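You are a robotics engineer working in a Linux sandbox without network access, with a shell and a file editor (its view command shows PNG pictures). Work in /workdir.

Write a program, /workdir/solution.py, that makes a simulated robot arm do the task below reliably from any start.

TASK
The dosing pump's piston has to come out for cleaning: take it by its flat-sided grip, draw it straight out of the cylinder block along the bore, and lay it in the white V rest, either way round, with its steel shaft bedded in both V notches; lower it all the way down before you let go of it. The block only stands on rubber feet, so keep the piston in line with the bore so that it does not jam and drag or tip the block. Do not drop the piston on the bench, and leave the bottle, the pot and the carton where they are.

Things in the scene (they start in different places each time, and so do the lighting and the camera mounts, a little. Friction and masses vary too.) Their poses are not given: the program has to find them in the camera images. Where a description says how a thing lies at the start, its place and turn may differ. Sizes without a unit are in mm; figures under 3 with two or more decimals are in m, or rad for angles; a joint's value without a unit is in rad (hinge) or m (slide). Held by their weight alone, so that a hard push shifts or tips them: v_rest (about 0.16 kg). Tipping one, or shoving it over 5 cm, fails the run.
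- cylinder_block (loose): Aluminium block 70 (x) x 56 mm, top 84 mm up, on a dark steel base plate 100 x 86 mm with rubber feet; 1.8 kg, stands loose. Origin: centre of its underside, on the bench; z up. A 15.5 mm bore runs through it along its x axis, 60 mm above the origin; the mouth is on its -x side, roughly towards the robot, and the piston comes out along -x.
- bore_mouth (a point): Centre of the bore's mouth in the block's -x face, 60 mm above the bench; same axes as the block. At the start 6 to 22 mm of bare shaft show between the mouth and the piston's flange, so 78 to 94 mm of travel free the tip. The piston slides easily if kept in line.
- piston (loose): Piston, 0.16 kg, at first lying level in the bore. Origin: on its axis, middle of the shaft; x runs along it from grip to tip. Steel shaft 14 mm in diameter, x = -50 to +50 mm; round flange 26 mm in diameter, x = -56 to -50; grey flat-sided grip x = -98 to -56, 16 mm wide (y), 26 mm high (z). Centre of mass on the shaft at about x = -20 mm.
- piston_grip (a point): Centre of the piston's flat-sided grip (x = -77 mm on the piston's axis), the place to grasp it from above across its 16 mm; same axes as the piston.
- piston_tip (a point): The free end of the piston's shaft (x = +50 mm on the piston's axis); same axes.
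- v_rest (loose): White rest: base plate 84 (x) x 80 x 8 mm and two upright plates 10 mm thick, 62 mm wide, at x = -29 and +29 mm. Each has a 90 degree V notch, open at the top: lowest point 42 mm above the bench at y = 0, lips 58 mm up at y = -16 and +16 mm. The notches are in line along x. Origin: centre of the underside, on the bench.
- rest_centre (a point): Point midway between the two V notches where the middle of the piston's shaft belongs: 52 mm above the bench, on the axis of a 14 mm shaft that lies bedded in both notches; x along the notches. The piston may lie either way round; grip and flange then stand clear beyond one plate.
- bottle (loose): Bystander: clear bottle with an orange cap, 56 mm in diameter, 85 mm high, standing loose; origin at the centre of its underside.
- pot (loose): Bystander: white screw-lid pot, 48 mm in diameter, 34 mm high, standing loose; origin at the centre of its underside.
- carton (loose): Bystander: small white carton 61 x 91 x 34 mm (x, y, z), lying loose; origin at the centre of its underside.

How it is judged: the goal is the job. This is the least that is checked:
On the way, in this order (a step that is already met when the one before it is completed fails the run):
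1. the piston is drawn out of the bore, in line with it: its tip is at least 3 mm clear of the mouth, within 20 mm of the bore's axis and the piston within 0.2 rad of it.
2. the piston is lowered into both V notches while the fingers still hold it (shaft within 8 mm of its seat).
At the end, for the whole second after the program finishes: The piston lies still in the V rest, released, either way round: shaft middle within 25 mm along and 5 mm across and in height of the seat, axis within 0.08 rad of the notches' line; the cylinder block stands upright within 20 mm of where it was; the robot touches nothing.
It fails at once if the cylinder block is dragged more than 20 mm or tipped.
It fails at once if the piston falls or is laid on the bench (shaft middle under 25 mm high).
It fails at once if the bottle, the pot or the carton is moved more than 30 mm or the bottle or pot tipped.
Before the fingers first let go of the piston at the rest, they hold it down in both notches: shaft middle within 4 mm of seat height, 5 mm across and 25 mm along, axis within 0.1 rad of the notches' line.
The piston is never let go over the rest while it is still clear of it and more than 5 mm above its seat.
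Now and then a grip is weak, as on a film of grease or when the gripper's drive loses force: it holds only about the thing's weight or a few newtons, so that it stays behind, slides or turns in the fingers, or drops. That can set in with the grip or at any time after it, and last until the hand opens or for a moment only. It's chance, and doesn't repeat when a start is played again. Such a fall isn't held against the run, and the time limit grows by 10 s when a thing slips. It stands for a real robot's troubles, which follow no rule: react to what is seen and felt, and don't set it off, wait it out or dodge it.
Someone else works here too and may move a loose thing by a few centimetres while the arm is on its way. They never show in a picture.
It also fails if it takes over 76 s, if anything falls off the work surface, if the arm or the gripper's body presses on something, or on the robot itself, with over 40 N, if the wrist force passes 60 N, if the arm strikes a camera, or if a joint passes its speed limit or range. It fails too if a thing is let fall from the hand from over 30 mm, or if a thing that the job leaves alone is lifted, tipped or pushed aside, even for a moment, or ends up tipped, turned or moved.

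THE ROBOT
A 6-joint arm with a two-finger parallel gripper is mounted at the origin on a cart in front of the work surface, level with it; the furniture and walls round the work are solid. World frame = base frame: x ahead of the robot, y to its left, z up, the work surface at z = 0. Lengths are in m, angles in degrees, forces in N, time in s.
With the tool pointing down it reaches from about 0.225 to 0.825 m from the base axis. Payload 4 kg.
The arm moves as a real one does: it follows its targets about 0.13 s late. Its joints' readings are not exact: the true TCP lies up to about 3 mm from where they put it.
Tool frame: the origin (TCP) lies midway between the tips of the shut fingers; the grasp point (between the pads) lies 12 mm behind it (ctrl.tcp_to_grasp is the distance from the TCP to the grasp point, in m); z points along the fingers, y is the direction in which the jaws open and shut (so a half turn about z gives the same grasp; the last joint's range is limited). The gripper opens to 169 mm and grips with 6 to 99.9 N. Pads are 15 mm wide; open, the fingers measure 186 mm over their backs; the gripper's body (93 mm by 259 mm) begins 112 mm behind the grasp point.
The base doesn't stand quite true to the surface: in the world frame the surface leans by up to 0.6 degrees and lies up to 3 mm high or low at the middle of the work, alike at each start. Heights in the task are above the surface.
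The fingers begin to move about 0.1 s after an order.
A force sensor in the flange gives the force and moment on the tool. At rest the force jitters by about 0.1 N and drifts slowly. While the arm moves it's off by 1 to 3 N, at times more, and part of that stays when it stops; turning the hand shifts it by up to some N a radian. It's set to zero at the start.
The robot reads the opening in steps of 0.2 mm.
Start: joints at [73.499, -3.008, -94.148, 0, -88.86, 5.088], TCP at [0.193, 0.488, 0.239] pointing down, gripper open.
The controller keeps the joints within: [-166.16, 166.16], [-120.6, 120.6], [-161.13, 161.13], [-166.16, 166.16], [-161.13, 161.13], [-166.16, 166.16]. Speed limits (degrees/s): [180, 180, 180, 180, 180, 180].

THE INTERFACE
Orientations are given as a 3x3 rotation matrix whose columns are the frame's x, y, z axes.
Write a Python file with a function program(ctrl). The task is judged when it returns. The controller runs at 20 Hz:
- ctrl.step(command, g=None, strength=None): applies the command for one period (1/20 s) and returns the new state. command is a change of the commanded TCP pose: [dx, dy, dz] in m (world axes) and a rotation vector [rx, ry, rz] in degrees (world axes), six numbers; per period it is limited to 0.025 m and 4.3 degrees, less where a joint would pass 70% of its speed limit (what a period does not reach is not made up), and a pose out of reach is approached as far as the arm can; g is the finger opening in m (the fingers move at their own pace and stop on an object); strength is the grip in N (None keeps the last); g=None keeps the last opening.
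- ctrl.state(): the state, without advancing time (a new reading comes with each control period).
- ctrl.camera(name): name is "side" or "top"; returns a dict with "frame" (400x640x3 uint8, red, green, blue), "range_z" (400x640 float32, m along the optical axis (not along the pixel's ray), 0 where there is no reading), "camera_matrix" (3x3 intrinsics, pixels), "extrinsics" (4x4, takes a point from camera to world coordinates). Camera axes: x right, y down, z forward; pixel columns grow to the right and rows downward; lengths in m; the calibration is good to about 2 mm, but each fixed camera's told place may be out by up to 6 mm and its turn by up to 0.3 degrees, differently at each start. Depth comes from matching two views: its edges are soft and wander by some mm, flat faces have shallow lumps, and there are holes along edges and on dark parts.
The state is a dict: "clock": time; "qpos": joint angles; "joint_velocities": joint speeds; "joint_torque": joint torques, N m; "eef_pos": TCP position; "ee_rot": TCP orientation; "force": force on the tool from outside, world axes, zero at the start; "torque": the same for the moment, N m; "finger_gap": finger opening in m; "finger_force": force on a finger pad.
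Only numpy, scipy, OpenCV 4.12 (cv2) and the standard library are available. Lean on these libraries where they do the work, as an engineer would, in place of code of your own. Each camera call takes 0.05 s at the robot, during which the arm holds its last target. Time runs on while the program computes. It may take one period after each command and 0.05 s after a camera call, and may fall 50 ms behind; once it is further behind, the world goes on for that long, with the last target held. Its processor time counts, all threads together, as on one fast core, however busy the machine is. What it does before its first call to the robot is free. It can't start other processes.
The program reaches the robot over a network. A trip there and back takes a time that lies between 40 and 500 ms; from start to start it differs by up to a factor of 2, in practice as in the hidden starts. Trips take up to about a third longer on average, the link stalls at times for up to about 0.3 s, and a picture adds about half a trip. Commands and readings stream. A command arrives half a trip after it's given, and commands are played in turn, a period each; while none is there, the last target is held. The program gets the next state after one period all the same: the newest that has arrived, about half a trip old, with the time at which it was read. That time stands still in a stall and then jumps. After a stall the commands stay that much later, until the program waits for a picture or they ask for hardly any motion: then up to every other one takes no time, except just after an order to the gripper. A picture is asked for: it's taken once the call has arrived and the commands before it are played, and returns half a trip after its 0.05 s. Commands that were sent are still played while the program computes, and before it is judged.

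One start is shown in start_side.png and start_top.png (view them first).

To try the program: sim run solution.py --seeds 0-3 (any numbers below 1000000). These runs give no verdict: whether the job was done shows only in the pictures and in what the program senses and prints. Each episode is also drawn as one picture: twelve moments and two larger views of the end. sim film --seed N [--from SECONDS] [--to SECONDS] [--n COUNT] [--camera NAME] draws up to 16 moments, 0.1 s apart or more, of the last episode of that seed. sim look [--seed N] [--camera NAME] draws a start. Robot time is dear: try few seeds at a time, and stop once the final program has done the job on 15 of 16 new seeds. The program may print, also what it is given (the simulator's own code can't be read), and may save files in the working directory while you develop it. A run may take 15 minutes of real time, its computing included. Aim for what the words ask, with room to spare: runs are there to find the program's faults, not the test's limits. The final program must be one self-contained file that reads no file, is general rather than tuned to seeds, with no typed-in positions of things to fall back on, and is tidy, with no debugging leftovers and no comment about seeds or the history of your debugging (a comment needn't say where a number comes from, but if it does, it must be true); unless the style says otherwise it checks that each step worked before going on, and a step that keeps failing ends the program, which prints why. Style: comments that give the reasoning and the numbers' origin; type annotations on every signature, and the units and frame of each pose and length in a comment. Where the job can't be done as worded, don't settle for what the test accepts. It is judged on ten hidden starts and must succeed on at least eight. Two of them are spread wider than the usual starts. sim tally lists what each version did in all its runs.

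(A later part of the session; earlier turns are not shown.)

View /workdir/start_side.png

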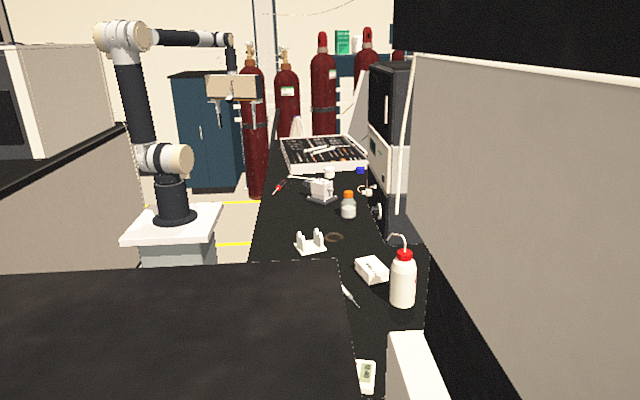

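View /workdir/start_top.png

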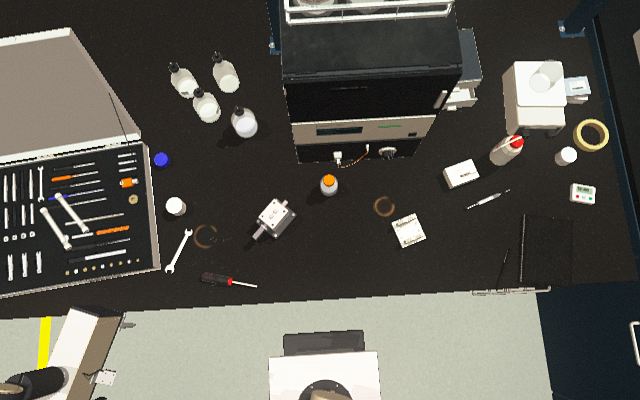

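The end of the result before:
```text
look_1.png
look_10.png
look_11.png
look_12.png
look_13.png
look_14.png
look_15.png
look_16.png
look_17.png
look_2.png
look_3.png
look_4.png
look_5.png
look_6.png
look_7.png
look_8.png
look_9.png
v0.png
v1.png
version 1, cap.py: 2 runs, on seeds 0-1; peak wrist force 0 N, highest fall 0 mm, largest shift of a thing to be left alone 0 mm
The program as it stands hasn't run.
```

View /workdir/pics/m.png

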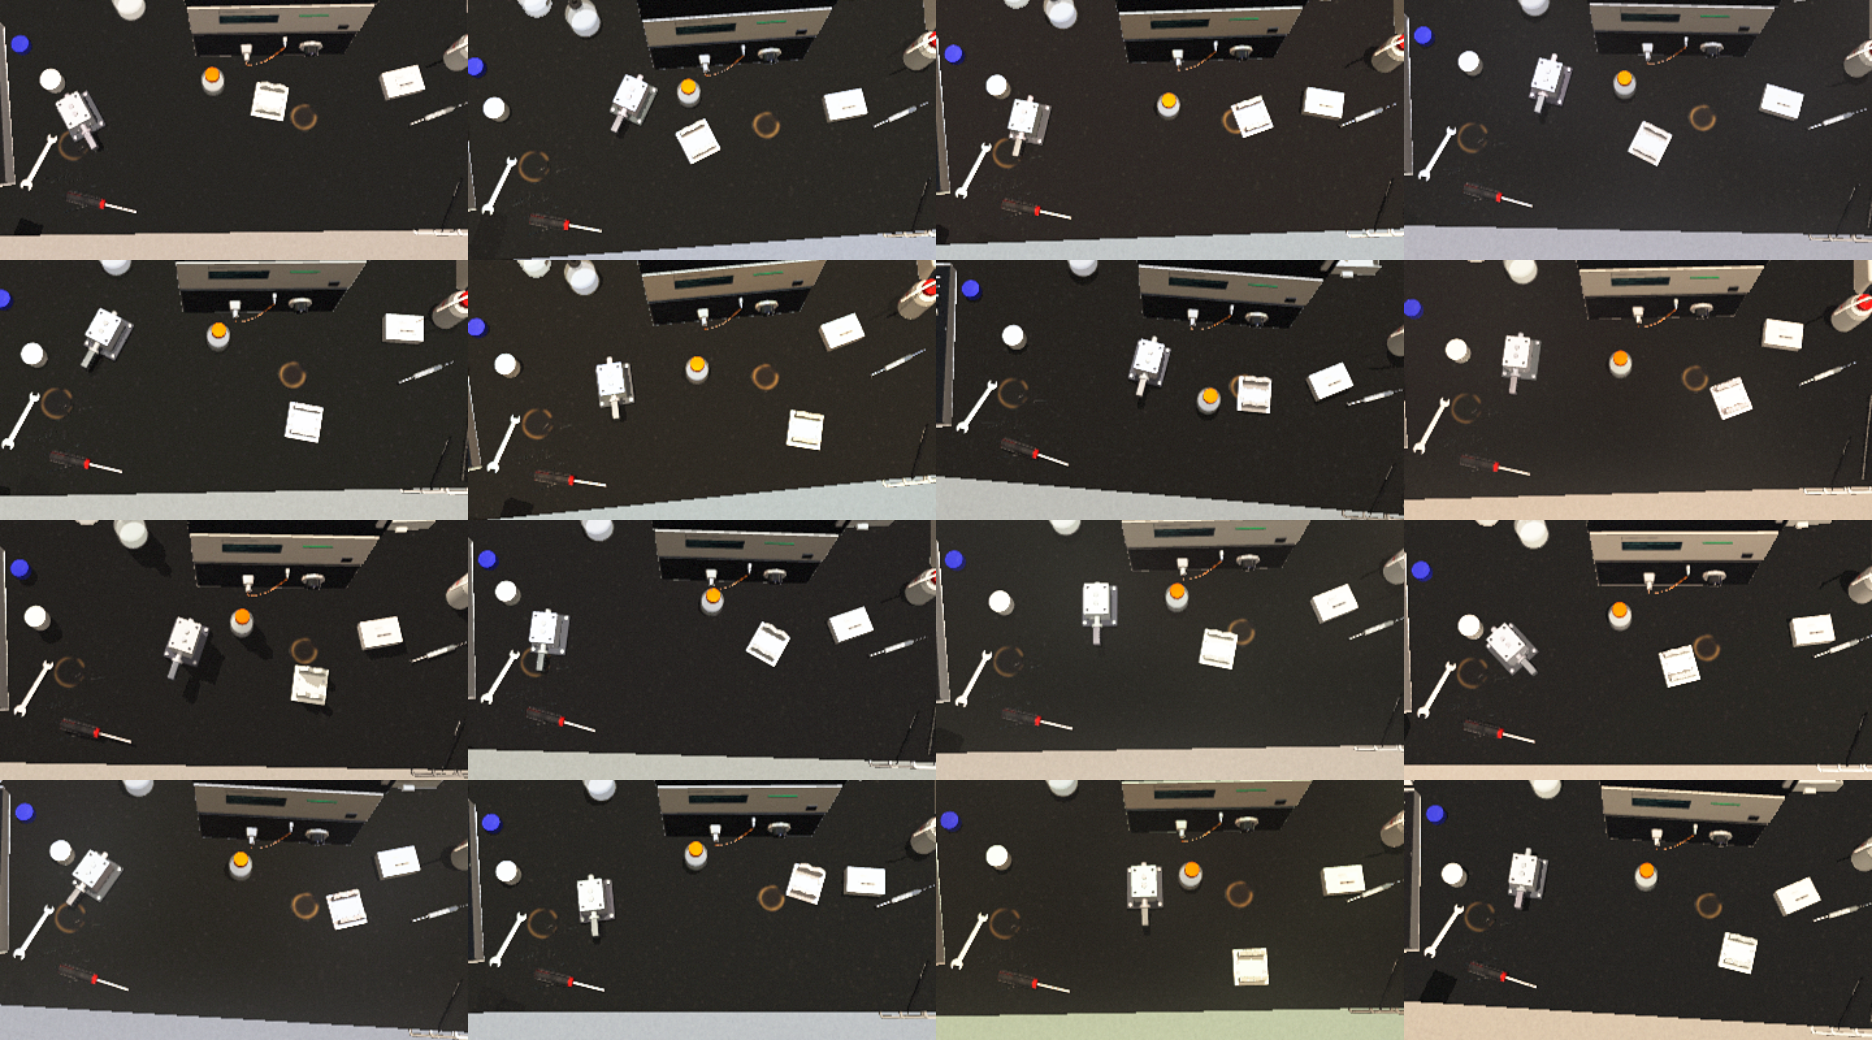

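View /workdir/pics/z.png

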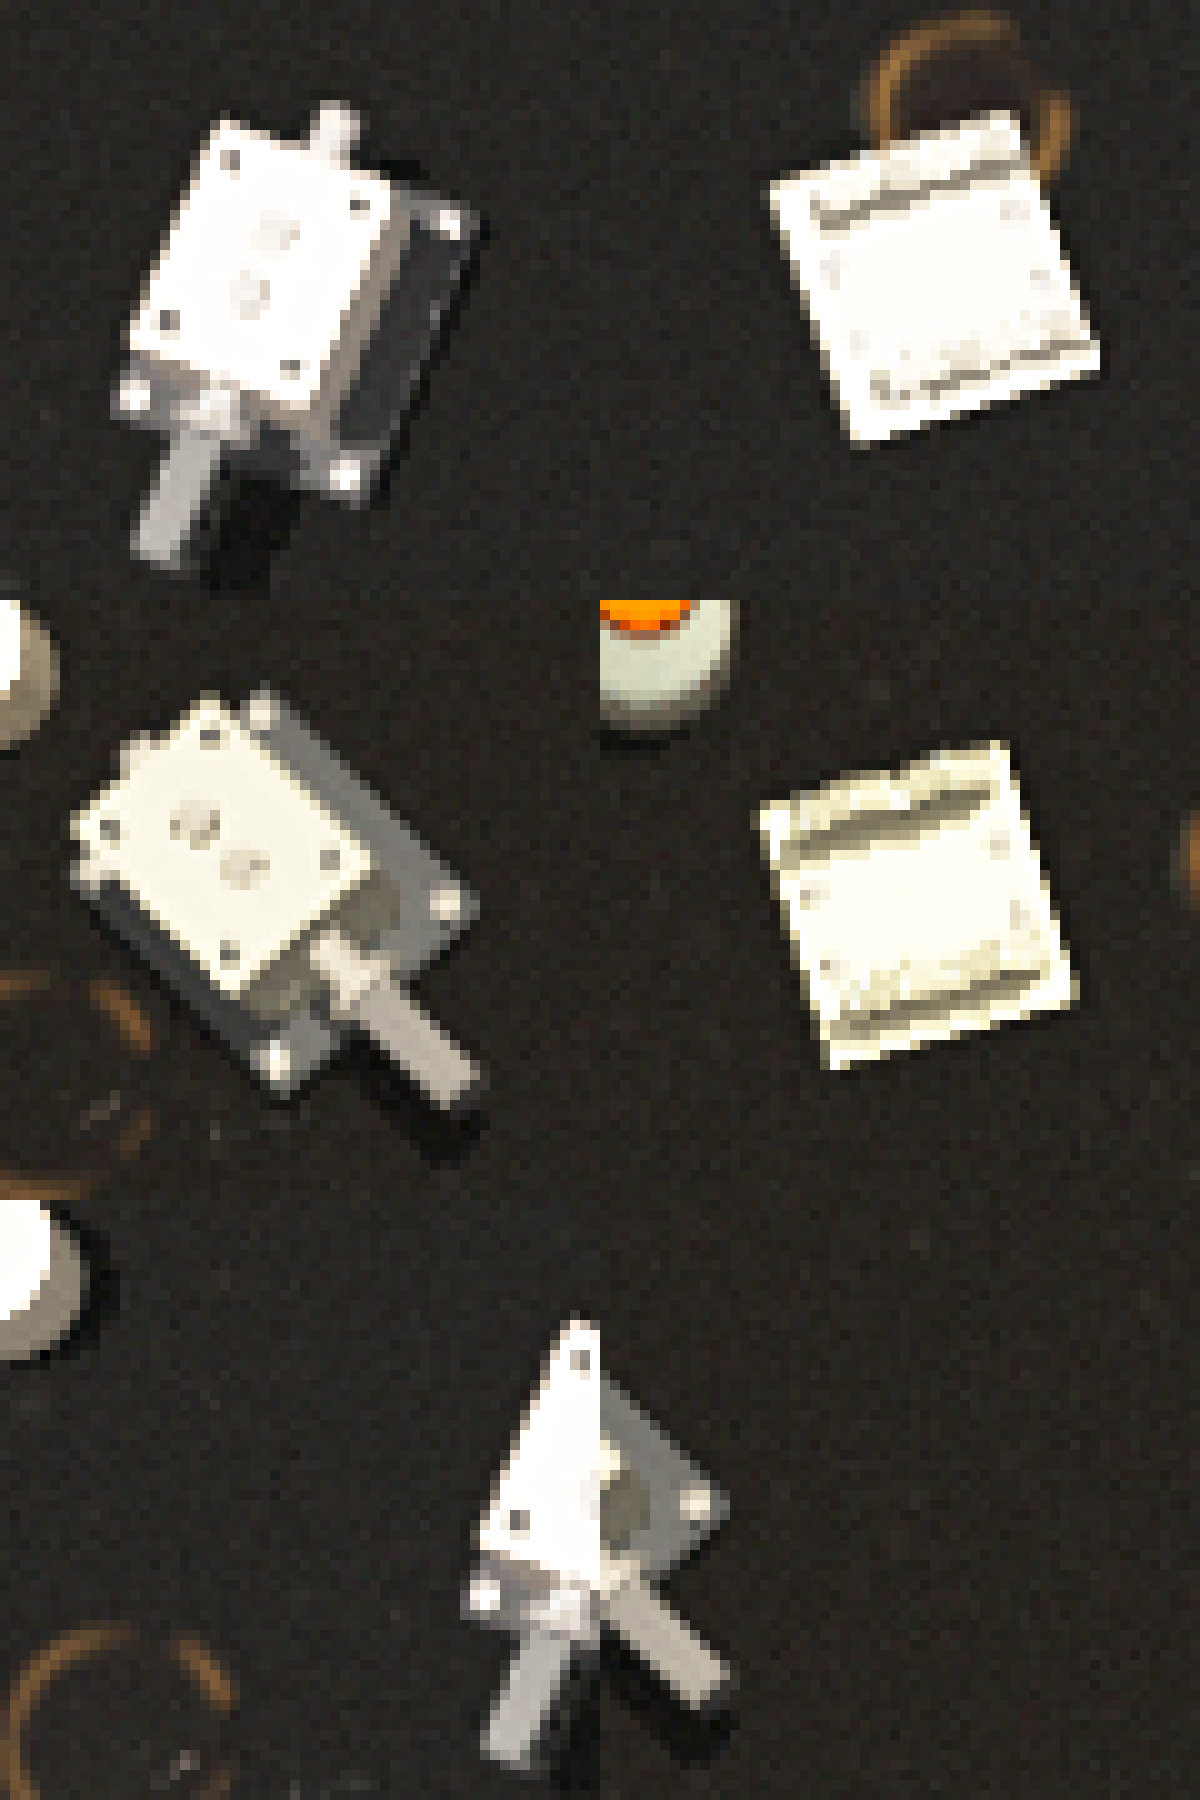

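```bash
cd /workdir; cat > exp1.py <<'E'
import numpy as np, pickle
from scipy.spatial.transform import Rotation as Ro
def Rd(yaw):
    c,s=np.cos(np.radians(yaw)),np.sin(np.radians(yaw)); return np.array([[c,s,0],[s,-c,0],[0,0,-1.]])
def program(ctrl):
    s=ctrl.state(); st={'p':s['eef_pos'].copy(),'R':s['ee_rot'].copy()}; log=[]; pics=[]
    def step(d,g=None):
        s=ctrl.step(d,g); log.append((st['p'].copy(),s)); return s
    def move(p,yaw,T,g=None):
        n=int(T*20); dp=np.array(p)-st['p']; dr=Ro.from_matrix(Rd(yaw)@st['R'].T).as_rotvec(degrees=True)
        u=np.linspace(0,1,n+1); u=np.diff(10*u**3-15*u**4+6*u**5)
        for k in u:
            st['p']=st['p']+dp*k; step(np.r_[dp*k,dr*k],g)
        st['R']=Rd(yaw)
    def hold(n,g=None):
        for i in range(n): step(np.zeros(6),g)
    def pic():
        hold(16)
        for n in ('top','side'):
            c=dict(ctrl.camera(n)); c['name']=n; c['state']=ctrl.state(); pics.append(c)
    pic()
    move([.33,.36,.2],0,2,.05); pic()
    move([.36,.2,.1],0,1.5); pic()
    move([.36,.2,.1],-60,1.5); pic()
    move([.36,.0,.1],0,1.5,0.0); pic()
    move([.36,-.2,.1],0,1.5,.05); pic()
    move([.36,-.2,.08],0,2); hold(10)
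    move([.30,-.2,.08],0,3); hold(10)
    move([.36,-.25,.1],60,1.5); pic()
    move([.44,-.15,.14],0,1.5); pic()
    move([.44,.2,.14],0,2); pic()
    move([.25,.3,.1],0,1.5); pic()
    pickle.dump((log,pics),open('/workdir/data/exp1.pkl','wb'))
E
sim run exp1.py --seeds 3; python3 - <<'E'
import pickle,numpy as np,cv2
np.set_printoptions(precision=2,suppress=True,linewidth=200)
log,pics=pickle.load(open('data/exp1.pkl','rb'))
for i,(p,s) in enumerate(log):
    if i%4==0: print(i,'%.2f'%s['clock'],p*1e3,(s['eef_pos']-p)*1e3,s['force'],np.round(s['torque']*100,1),'%.1f'%(s['finger_gap']*1e3),'%.1f'%s['finger_force'])
t=[c['frame'][100:400,100:540,::-1] for c in pics if c['name']=='top'][1:]
cv2.imwrite('pics/a.png',cv2.resize(np.vstack([np.hstack(t[i:i+3]) for i in (0,3,6)]),None,fx=1.4,fy=1.4))
t=[c['frame'][60:300,130:420,::-1] for c in pics if c['name']=='side'][1:]
cv2.imwrite('pics/b.png',cv2.resize(np.vstack([np.hstack(t[i:i+3]) for i in (0,3,6)]),None,fx=2,fy=2))
E
```

View /workdir/pics/a.png

View /workdir/pics/b.png

```text
seed 3: ran (41.59 s, 0.1 s of it while the program computed)
  peaks (forces smoothed over 0.04 s; joint_speed as a share of its limit): {'wrist_N': 3.47, 'joint_speed': 0.6}; upsets: ['v_rest was moved 25 mm at 14.6 s']
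seed 3 drawn, picture: /workdir/pics/film_3_3.png
1 run
0 0.00 [191.19 489.07 238.29] [0. 0. 0.] [0. 0. 0.] [-0.8  0.1  0.6] 169.1 0.0
4 0.09 [191.19 489.07 238.29] [0.01 0.   0.03] [ 0.1  -0.28  0.04] [-1.  -1.1  0.2] 169.1 0.0
8 0.28 [191.19 489.07 238.29] [-0.    0.02  0.03] [-0.17 -0.16 -0.13] [-0.1 -0.6 -0.6] 169.1 0.0
12 0.48 [191.19 489.07 238.29] [0.01 0.02 0.05] [-0.   -0.03  0.11] [ 0.6 -0.   0.7] 169.1 0.0
16 1.88 [191.21 489.05 238.29] [-0.01  0.04  0.05] [-0.14  0.01 -0.07] [-0.3  1.5 -1.1] 169.1 0.0
20 2.08 [193.41 487.   237.68] [-2.23  2.09  0.65] [-0.08  0.19 -0.21] [-0.5  0.1  0.1] 169.1 0.0
24 2.25 [202.14 478.89 235.27] [-10.94  10.21   3.07] [-0.23 -0.03 -0.28] [ 0.3 -0.4  0.5] 169.1 0.0
28 2.48 [218.63 463.56 230.72] [-25.67  24.87   8.52] [-0.53 -0.42 -0.78] [-0.1  4.1  0.4] 125.2 0.0
32 2.67 [241.36 442.42 224.45] [-40.88  39.74  13.28] [-0.36  0.47 -0.94] [ 2.3  4.7 -0.8] 76.8 0.0
36 2.88 [267.09 418.5  217.35] [-53.11  50.76  16.48] [-0.06 -0.93 -0.39] [-1.1  1.7 -0.4] 50.7 0.0
40 3.08 [291.8  395.52 210.54] [-57.99  55.75  17.83] [-1.3  -0.28 -0.82] [1.5 2.8 0.1] 50.1 0.0
44 3.27 [311.73 376.99 205.04] [-55.22  53.31  17.15] [ 0.32 -0.61 -0.4 ] [-0.   1.2  0.1] 50.1 0.0
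48 3.47 [324.38 365.23 201.55] [-47.05  44.21  15.06] [-0.24 -0.62 -0.38] [ 2.5  4.  -1.4] 50.1 0.0
52 3.62 [329.48 360.49 200.14] [-35.03  34.75  11.79] [ 0.32 -1.87 -0.56] [-3.2  0.  -0.6] 50.1 0.0
56 3.87 [330. 360. 200.] [-11.9   12.66   5.62] [ 0.26 -1.56 -0.45] [-3.7 -2.2 -0.9] 50.1 0.0
60 4.04 [330. 360. 200.] [-2.37  2.88  2.78] [ 0.73 -2.7  -0.14] [-4.8 -3.3 -1.2] 50.1 0.0
64 4.28 [330. 360. 200.] [ 1.98 -1.04  0.85] [ 0.12 -1.69 -0.16] [-2.4 -0.2 -2.6] 50.1 0.0
68 4.47 [330. 360. 200.] [ 2.09 -1.06  0.55] [-0.04 -1.77 -0.01] [-1.2  1.2 -1.9] 50.1 0.0
72 5.86 [330.01 359.94 199.96] [ 2.1  -0.96  0.42] [-0.02 -1.9  -0.25] [-2.2  0.6 -1.8] 50.1 0.0
76 6.06 [331.06 354.32 196.45] [1.04 4.65 3.82] [-0.19 -1.89 -0.05] [-1.5 -0.2 -1.3] 50.1 0.0
80 6.27 [334.89 333.91 183.69] [-2.8  25.05 16.51] [-0.01 -1.68 -0.09] [-1.   0.5 -2.2] 50.1 0.0
84 6.44 [341.29 299.76 162.35] [-9.5  58.77 35.95] [ 0.25 -1.68 -0.04] [-0.5  0.7 -1.5] 50.1 0.0
88 6.63 [348.71 260.24 137.65] [-15.19  87.61  53.76] [ 0.65 -0.26  0.31] [ 5.5  1.2 -1.8] 50.1 0.0
92 6.83 [355.11 226.09 116.31] [-16.11  94.73  59.23] [-0.36 -1.09 -0.08] [ 3.8  1.2 -1.3] 50.1 0.0
96 7.04 [358.94 205.68 103.55] [-12.56  76.54  48.08] [ 0.47 -2.65 -0.48] [-2.1  0.8 -0.5] 50.1 0.0
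100 7.22 [359.99 200.06 100.04] [-7.22 46.78 29.78] [ 0.97 -1.76 -0.73] [-2.7 -0.5 -1.5] 50.1 0.0
104 7.38 [360. 200. 100.] [-3.31 21.81 15.08] [ 0.14 -2.76 -0.34] [-11.1  -1.3  -2. ] 50.1 0.0
108 7.62 [360. 200. 100.] [0.96 2.05 2.24] [ 0.54 -2.35 -0.82] [-7.8 -0.8 -0.6] 50.1 0.0
112 7.86 [360. 200. 100.] [ 1.84 -0.6   0.39] [ 0.15 -1.78 -0.28] [-1.7  1.4 -1. ] 50.1 0.0
116 8.06 [360. 200. 100.] [ 1.89 -0.71  0.28] [ 0.45 -1.78 -0.19] [-2.5  0.1 -1.2] 50.1 0.0
120 9.37 [360. 200. 100.] [ 1.99 -0.96  0.22] [ 0.09 -1.68 -0.28] [-1.6 -0.5 -2.5] 50.1 0.0
124 9.59 [360. 200. 100.] [ 2.   -0.97  0.23] [ 0.05 -1.9  -0.18] [-0.9  0.4 -0. ] 50.1 0.0
128 9.74 [360. 200. 100.] [ 1.99 -0.96  0.22] [ 0.24 -1.87 -0.39] [-1.7 -1.2 -1.7] 50.1 0.0
132 9.96 [360. 200. 100.] [ 2.01 -0.96  0.23] [ 0.05 -1.99 -0.23] [-1.3  0.  -0.3] 50.1 0.0
136 10.16 [360. 200. 100.] [ 2.08 -1.11  0.23] [ 0.32 -2.2  -0.41] [-2.2 -0.8 -1.8] 50.1 0.0
140 10.37 [360. 200. 100.] [ 2.21 -1.36  0.22] [-1.06 -1.96 -0.7 ] [-1.9  0.6 -1.8] 50.1 0.0
144 10.57 [360. 200. 100.] [ 2.37 -1.64  0.22] [-0.66 -2.46 -0.51] [-2.8  2.2 -2.4] 50.1 0.0
148 10.78 [360. 200. 100.] [ 2.5  -1.9   0.22] [-1.11 -2.63 -0.75] [-2.9  2.5 -2.9] 50.1 0.0
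152 10.94 [360. 200. 100.] [ 2.49 -1.92  0.19] [-0.91 -3.02 -0.28] [-3.2  0.5 -2.6] 50.1 0.0
156 11.18 [360. 200. 100.] [ 2.22 -1.57  0.14] [-0.81 -2.57 -0.21] [-3.1  0.1 -1.5] 50.1 0.0
160 11.32 [360. 200. 100.] [ 1.97 -1.34 -0.1 ] [-1.48 -3.18 -0.59] [-3.5  1.7 -1.8] 50.1 0.0
164 12.68 [360.   199.93 100.  ] [ 1.97 -0.85  0.2 ] [-1.11 -3.14 -0.74] [-3.9  1.6 -1.9] 50.1 0.0
168 12.86 [360.  192.9 100. ] [1.97 6.18 0.2 ] [-1.02 -3.07 -0.69] [-2.7  1.6 -1.3] 50.1 0.0
172 13.09 [360.   167.38 100.  ] [ 1.97 31.69  0.2 ] [-1.17 -2.95 -0.51] [-2.4  2.5 -1.5] 50.1 0.0
176 13.28 [360.   124.71 100.  ] [ 2.37 73.66  0.88] [-2.84 -1.7  -0.32] [17.7 14.7 -1.7] 14.3 0.0
180 13.46 [360.    75.29 100.  ] [  4.01 110.62   1.49] [-0.28 -1.85 -0.13] [ 3.9  1.2 -2.2] 0.4 0.0
184 13.69 [360.    32.62 100.  ] [  4.28 113.77   1.59] [-1.08 -2.57 -0.24] [ 1.1  0.4 -2.1] 0.4 0.0
188 13.88 [360.    7.1 100. ] [ 4.54 96.33  1.64] [-0.94 -3.52 -0.36] [-2.3  2.1 -2.1] 0.4 0.0
192 14.05 [360.     0.07 100.  ] [ 4.3  60.92  1.69] [-1.4  -1.69  0.38] [-3.6 -0.1 -1.4] 0.4 0.0
196 14.29 [360.   0. 100.] [ 3.61 20.12  1.69] [ 0.82 -1.94 -0.5 ] [-7.8 -1.1 -2.2] 0.4 0.0
200 14.47 [360.   0. 100.] [3.49 4.49 1.65] [ 0.33 -2.34 -0.39] [-6.1  0.6 -1.6] 0.4 0.0
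204 14.64 [360.   0. 100.] [3.   0.17 1.23] [-0.1  -2.24 -0.62] [-2.9  1.3 -1.8] 0.4 0.0
208 14.81 [360.   0. 100.] [ 2.31 -0.55  0.61] [ 0.18 -1.97 -0.33] [-2.8  0.1 -1.1] 0.4 0.0
212 16.31 [360.    -1.71 100.  ] [1.84 0.7  0.22] [ 0.45 -1.77 -0.37] [-2.1 -0.9 -0.7] 0.4 0.0
216 16.50 [360.   -17.34 100.  ] [ 1.84 16.33  0.22] [ 0.36 -1.96 -0.22] [-3.2  0.3 -1.7] 0.4 0.0
220 16.71 [360.   -52.32 100.  ] [ 1.85 51.3   0.23] [ 0.32 -2.   -0.24] [-1.7 -0.5 -0.6] 9.1 0.0
224 16.95 [ 360. -100.  100.] [ 2.54 91.    0.22] [ 0.14 -0.4  -0.07] [ 6.9 -0.6 -1.9] 48.9 0.0
228 17.09 [ 360.   -147.68  100.  ] [  2.27 121.33  -0.29] [ 0.66 -0.35  0.47] [ 5.6 -1.6 -1.6] 49.9 0.0
232 17.30 [ 360.   -182.66  100.  ] [  0.48 115.69  -1.48] [ 0.45 -1.61 -0.97] [ 2.2  1.4 -2.1] 50.1 0.0
236 17.53 [ 360.   -198.29  100.  ] [ 0.68 75.08 -1.41] [ 0.09 -2.17 -0.83] [-2.6 -0.4 -1.7] 50.1 0.0
240 17.75 [ 360. -200.  100.] [ 0.59 31.82 -1.37] [ 0.88 -2.68 -0.25] [-7.6 -0.7 -0.9] 50.1 0.0
244 17.90 [ 360. -200.  100.] [ 0.37 11.57 -1.33] [-0.18 -3.35 -0.64] [-11.4   0.5  -1.6] 50.1 0.0
248 18.11 [ 360. -200.  100.] [ 1.2   0.44 -0.31] [ 0.09 -2.69 -0.39] [-7.6 -2.2 -1.5] 50.1 0.0
252 18.33 [ 360. -200.  100.] [ 1.8  -1.09  0.12] [ 0.77 -1.77 -0.09] [-3.2 -0.8 -0.7] 50.1 0.0
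256 19.68 [ 360. -200.  100.] [ 2.07 -0.98  0.21] [ 0.74 -1.8  -0.28] [-2.9 -1.6 -0.3] 50.1 0.0
260 19.90 [ 360.   -200.     99.68] [ 2.07 -0.98  0.53] [ 0.35 -1.94 -0.15] [-3.7  0.5 -0.8] 50.1 0.0
264 20.12 [ 360.   -200.     98.42] [ 2.07 -0.98  1.78] [ 0.71 -1.9  -0.41] [-2.8 -0.5 -1.9] 50.1 0.0
268 20.32 [ 360.   -200.     96.05] [ 2.07 -0.98  4.14] [ 0.76 -1.91 -0.1 ] [-3.3 -0.6 -1.1] 50.1 0.0
272 20.51 [ 360.   -200.     92.77] [ 2.   -0.95  7.17] [ 0.25 -1.84  0.08] [-0.9  0.8 -3.1] 50.1 0.0
276 20.70 [ 360.   -200.     89.06] [ 3.21 -1.45 10.09] [ 0.08 -2.07  0.16] [-3.5 -0.7 -2.1] 50.1 0.0
280 20.92 [ 360.  -200.    85.5] [ 2.47 -1.14  9.83] [ 0.56 -1.75  0.1 ] [-2.7 -1.8 -1.6] 50.1 0.0
284 21.12 [ 360.   -200.     82.63] [ 2.07 -0.97  8.96] [ 0.41 -1.83 -0.07] [-2.2  0.2 -1.5] 50.1 0.0
288 21.32 [ 360.   -200.     80.81] [ 1.99 -0.94  7.22] [ 0.61 -1.91  0.03] [-2.4 -0.8 -1.8] 50.1 0.0
292 21.49 [ 360.   -200.     80.08] [ 1.96 -0.92  5.09] [ 0.63 -1.82  0.08] [-2.8 -0.6 -0.4] 50.1 0.0
296 21.72 [ 360. -200.   80.] [ 1.94 -0.91  2.22] [ 0.54 -2.09  0.49] [-2.3 -1.2 -0.8] 50.1 0.0
300 21.91 [ 360. -200.   80.] [ 1.96 -0.91  0.8 ] [ 0.68 -1.71 -0.07] [-1.9 -0.7 -1.4] 50.1 0.0
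304 22.12 [ 360. -200.   80.] [ 1.96 -0.92  0.26] [ 0.55 -2.05  0.04] [-1.8 -0.4 -1.4] 50.1 0.0
308 22.23 [ 359.93 -200.     80.  ] [ 2.05 -0.92  0.24] [ 0.5  -1.98  0.14] [-2.1 -1.8 -3.4] 50.1 0.0
312 22.52 [ 359.21 -200.     80.  ] [ 2.76 -0.92  0.23] [ 0.65 -2.09  0.3 ] [-2.9 -1.6 -0.8] 50.1 0.0
316 22.69 [ 357.24 -200.     80.  ] [ 4.72 -0.93  0.23] [ 0.44 -1.92  0.08] [-2.5 -0.4 -1. ] 50.1 0.0
320 22.93 [ 353.79 -200.     80.  ] [ 7.83 -0.8  -0.12] [ 0.81 -1.94  0.35] [-2.6 -1.2 -0.6] 50.1 0.0
324 23.12 [ 348.85 -200.     80.  ] [11.63 -0.85 -0.48] [ 0.95 -1.77 -0.51] [-1.7 -0.7 -1.8] 50.1 0.0
328 23.32 [ 342.66 -200.     80.  ] [15.46 -1.06 -0.04] [ 1.09 -2.16 -0.17] [-2.7 -2.3 -1.3] 50.1 0.0
332 23.52 [ 335.59 -200.     80.  ] [18.29 -0.99  0.16] [ 0.84 -2.01 -0.46] [-1.9 -0.6 -0.5] 50.1 0.0
336 23.73 [ 328.13 -200.     80.  ] [19.87 -0.96  0.23] [ 0.77 -1.78 -0.27] [-2.6 -0.4 -0.7] 50.1 0.0
340 23.93 [ 320.8 -200.    80. ] [20.54 -0.9   0.25] [ 0.47 -1.31 -0.06] [-2.3 -0.8 -1. ] 50.1 0.0
344 24.12 [ 314.11 -200.     80.  ] [20.81 -0.94  0.25] [ 0.67 -1.72 -0.66] [-1.9 -0.7 -1.7] 50.1 0.0
348 24.32 [ 308.5 -200.    80. ] [18.98 -0.94  0.24] [ 0.96 -1.92 -0.31] [-0.6 -0.3 -0.3] 50.1 0.0
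352 24.51 [ 304.29 -200.     80.  ] [16.35 -0.94  0.25] [ 0.67 -2.08  0.11] [-3.6 -0.6 -1.5] 50.1 0.0
356 24.69 [ 301.6 -200.    80. ] [13.17 -0.94  0.24] [ 0.76 -2.01 -0.12] [-1. -0. -0.] 50.1 0.0
360 24.88 [ 300.31 -200.     80.  ] [ 9.37 -0.95  0.24] [ 0.38 -1.86 -0.35] [-2.7  0.5 -2.2] 50.1 0.0
364 25.12 [ 300. -200.   80.] [ 5.23 -0.95  0.23] [ 0.54 -1.56 -0.5 ] [-2.2  0.3 -1.2] 50.1 0.0
368 25.31 [ 300. -200.   80.] [ 3.12 -0.95  0.22] [ 0.6  -2.05 -0.29] [-2.4 -1.  -0.4] 50.1 0.0
372 25.48 [ 300. -200.   80.] [ 2.19 -0.94  0.21] [ 0.71 -2.25 -0.29] [-3.3 -0.5 -0.2] 50.1 0.0
376 25.68 [ 300.02 -200.02   80.01] [ 1.98 -0.85  0.19] [ 0.69 -2.1  -0.42] [-3.4 -0.7 -2.1] 50.1 0.0
380 25.88 [ 302.13 -201.77   80.71] [-0.14  0.91 -0.51] [ 0.5  -1.87 -0.45] [-2.3 -0.6 -0.5] 50.1 0.0
384 26.12 [ 309.78 -208.15   83.26] [-7.8   7.29 -3.06] [ 0.6  -1.96 -0.31] [-3.  -0.4 -1.4] 50.1 0.0
388 26.31 [ 322.59 -218.82   87.53] [-20.8   17.84  -7.62] [ 0.92 -2.04 -0.27] [-0.3 -0.6 -2.9] 50.1 0.0
392 26.51 [ 337.41 -231.18   92.47] [-33.94  27.84 -11.98] [ 0.08 -1.53 -0.57] [-1.2  0.1 -1.9] 50.1 0.0
396 26.72 [ 350.22 -241.85   96.74] [-36.37  29.76 -12.67] [ 0.22 -1.36 -0.44] [-2.   1.2 -3.4] 50.1 0.0
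400 26.93 [ 357.87 -248.23   99.29] [-29.35  24.01 -10.31] [ 0.28 -0.43 -0.76] [-1.5 -1.3 -0.7] 50.1 0.0
404 27.09 [ 359.98 -249.98   99.99] [-18.38  15.23  -7.05] [ 0.72 -0.88 -0.66] [-4.8 -5.   2.6] 50.1 0.0
408 27.32 [ 360. -250.  100.] [-6.01  4.87 -2.93] [ 0.04 -0.15 -0.72] [-2.9 -2.7 -0.6] 50.1 0.0
412 27.44 [ 360. -250.  100.] [-2.56  2.01 -1.81] [ 0.26 -0.32 -0.75] [-2.9 -1.1  0.7] 50.1 0.0
416 27.72 [ 360. -250.  100.] [ 0.87 -0.35 -0.34] [ 0.19 -0.64 -0.26] [-1.7  0.5 -0.5] 50.1 0.0
420 27.93 [ 360. -250.  100.] [ 1.62 -0.73  0.06] [ 0.18 -0.76 -0.6 ] [-1.9  0.5 -0.8] 50.1 0.0
424 29.21 [ 360.68 -249.14  100.34] [ 1.26 -1.76 -0.15] [-0.35 -0.31 -0.44] [-1.1  0.5  1.2] 50.1 0.0
428 29.38 [ 366.94 -241.33  103.47] [-4.98 -9.57 -3.27] [-0.14 -0.35 -0.48] [-0.8  1.3 -0.7] 50.1 0.0
432 29.59 [ 380.93 -223.84  110.46] [-18.96 -27.07 -10.24] [ 0.03 -0.29 -0.42] [-0.2  1.   0.2] 50.1 0.0
436 29.79 [ 400. -200.  120.] [-35.2  -47.55 -18.28] [-0.4  -0.67 -1.01] [-4.8  4.   1.2] 50.1 0.0
440 30.00 [ 419.07 -176.16  129.54] [-43.99 -57.94 -22.56] [-0.13 -1.54 -0.27] [-5.1  2.5  0.3] 50.1 0.0
444 30.18 [ 433.06 -158.67  136.53] [-44.61 -58.71 -22.98] [ 0.06 -1.36 -0.65] [-4.1  0.9 -1.9] 50.1 0.0
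448 30.43 [ 439.32 -150.86  139.66] [-27.58 -37.53 -14.57] [ 0.96 -2.53 -0.38] [-1.6 -1.5 -0.9] 50.1 0.0
452 30.60 [ 440. -150.  140.] [-12.33 -19.44  -7.77] [ 0.38 -2.17  0.33] [-1.5 -1.3 -1. ] 50.1 0.0
456 30.82 [ 440. -150.  140.] [-1.33 -5.91 -2.24] [ 0.9  -1.69  0.23] [-1.8 -2.1 -2.1] 50.1 0.0
460 30.98 [ 440. -150.  140.] [ 2.64 -0.43 -0.27] [ 0.35 -1.8  -0.04] [-0.1 -1.8 -2. ] 50.1 0.0
464 31.18 [ 440. -150.  140.] [ 2.41 -0.4   0.11] [ 0.56 -2.   -0.49] [-3.1  0.3 -0.8] 50.1 0.0
468 32.58 [ 440.   -149.95  140.  ] [ 1.94 -0.91  0.19] [ 0.5  -2.22 -0.16] [-2.9 -0.3 -1.5] 50.1 0.0
472 32.77 [ 440.   -144.38  140.  ] [ 2.01 -6.5   0.28] [ 0.5  -1.88 -0.22] [-2.  -1.1 -1.5] 50.1 0.0
476 32.95 [ 440.   -122.38  140.  ] [  2.03 -28.51   0.3 ] [ 0.58 -2.02 -0.16] [-2.3 -2.1 -2.5] 50.1 0.0
480 33.17 [440.   -80.81 140.  ] [  2.75 -67.65   0.44] [ 0.06 -2.71 -0.91] [-6.4  1.2 -2.5] 50.1 0.0
484 33.30 [440.   -23.49 140.  ] [   3.46 -117.82    1.15] [ 0.68 -3.08  0.05] [-11.   -0.4  -0.2] 50.1 0.0
488 33.52 [440.    41.38 140.  ] [   2.78 -151.14    0.67] [ 1.   -3.68  0.86] [-10.9  -1.2  -0.9] 50.1 0.0
492 33.77 [440.   103.68 140.  ] [   3.12 -154.84    0.84] [ 1.28 -2.34  0.04] [-0.5 -2.  -1.1] 50.1 0.0
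496 33.93 [440.   153.93 140.  ] [   2.89 -158.41    0.91] [-0.08 -1.94 -0.79] [-1.8  0.8 -2.3] 50.1 0.0
500 34.13 [440.   185.82 140.  ] [  -0.15 -126.54   -0.37] [ 0.37 -2.79 -0.38] [-2.4  2.  -2.8] 50.1 0.0
504 34.30 [440.   198.68 140.  ] [ -0.43 -88.91  -0.37] [ 1.14 -2.3  -0.11] [ 1.3 -0.1 -1.1] 50.1 0.0
508 34.54 [440. 200. 140.] [ -0.52 -35.03  -0.35] [ 0.95 -1.68 -0.1 ] [ 4.7 -1.2 -2.1] 50.1 0.0
512 34.72 [440. 200. 140.] [  0.21 -12.13  -0.13] [ 0.7  -1.15 -0.33] [ 7.7 -1.2 -1.5] 50.1 0.0
516 34.92 [440. 200. 140.] [ 1.35 -2.58  0.11] [ 0.73 -1.98 -0.09] [ 2.  -0.6 -2.2] 50.1 0.0
520 35.14 [440. 200. 140.] [ 1.87 -1.32  0.17] [ 0.31 -2.5  -0.23] [-3.4  0.3 -1.5] 50.1 0.0
524 36.50 [439.93 200.04 139.99] [ 2.02 -0.96  0.21] [ 0.28 -2.27 -0.04] [-3.2 -1.4 -2.7] 50.1 0.0
528 36.67 [433.26 203.55 138.58] [ 8.67 -4.4   1.62] [ 0.24 -2.5  -0.12] [-2.7 -0.3 -3. ] 50.1 0.0
532 36.90 [409.01 216.31 133.48] [ 32.9  -17.15   6.72] [ 0.15 -2.58 -0.36] [-2.5 -0.8 -2.2] 50.1 0.0
536 36.95 [368.47 237.65 124.94] [ 73.43 -38.46  15.26] [ 0.53 -2.33 -0.4 ] [-4.2 -0.  -2. ] 50.1 0.0
540 37.24 [321.53 262.35 115.06] [108.71 -56.74  23.09] [ 0.59 -1.39 -0.6 ] [-2.  -1.3 -2.2] 50.1 0.0
544 37.49 [280.99 283.69 106.52] [133.83 -69.83  27.92] [ 2.37 -3.13  0.53] [-12.5 -13.1  -4.6] 50.1 0.0
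548 37.69 [256.74 296.45 101.42] [120.59 -62.75  25.31] [ 0.95 -2.32  0.02] [-4.9 -4.3 -1.6] 50.1 0.0
552 37.89 [250.07 299.96 100.01] [ 81.39 -41.87  17.23] [ 0.91 -1.85 -0.07] [-1.9  0.3 -2. ] 50.1 0.0
556 38.09 [250. 300. 100.] [ 38.52 -19.71   8.49] [ 0.66 -2.04 -0.44] [ 1.   6.8 -2.6] 50.1 0.0
560 38.29 [250. 300. 100.] [11.22 -6.41  2.78] [-0.44 -1.63  0.45] [ 2.5  8.  -1.4] 50.1 0.0
564 38.44 [250. 300. 100.] [ 3.32 -1.91  0.88] [-0.19 -1.94 -0.25] [-0.1  5.6 -2.4] 50.1 0.0
568 38.70 [250. 300. 100.] [ 1.94 -0.99  0.28] [ 0.82 -2.25 -0.03] [-1.6 -0.4 -1.7] 50.1 0.0
```

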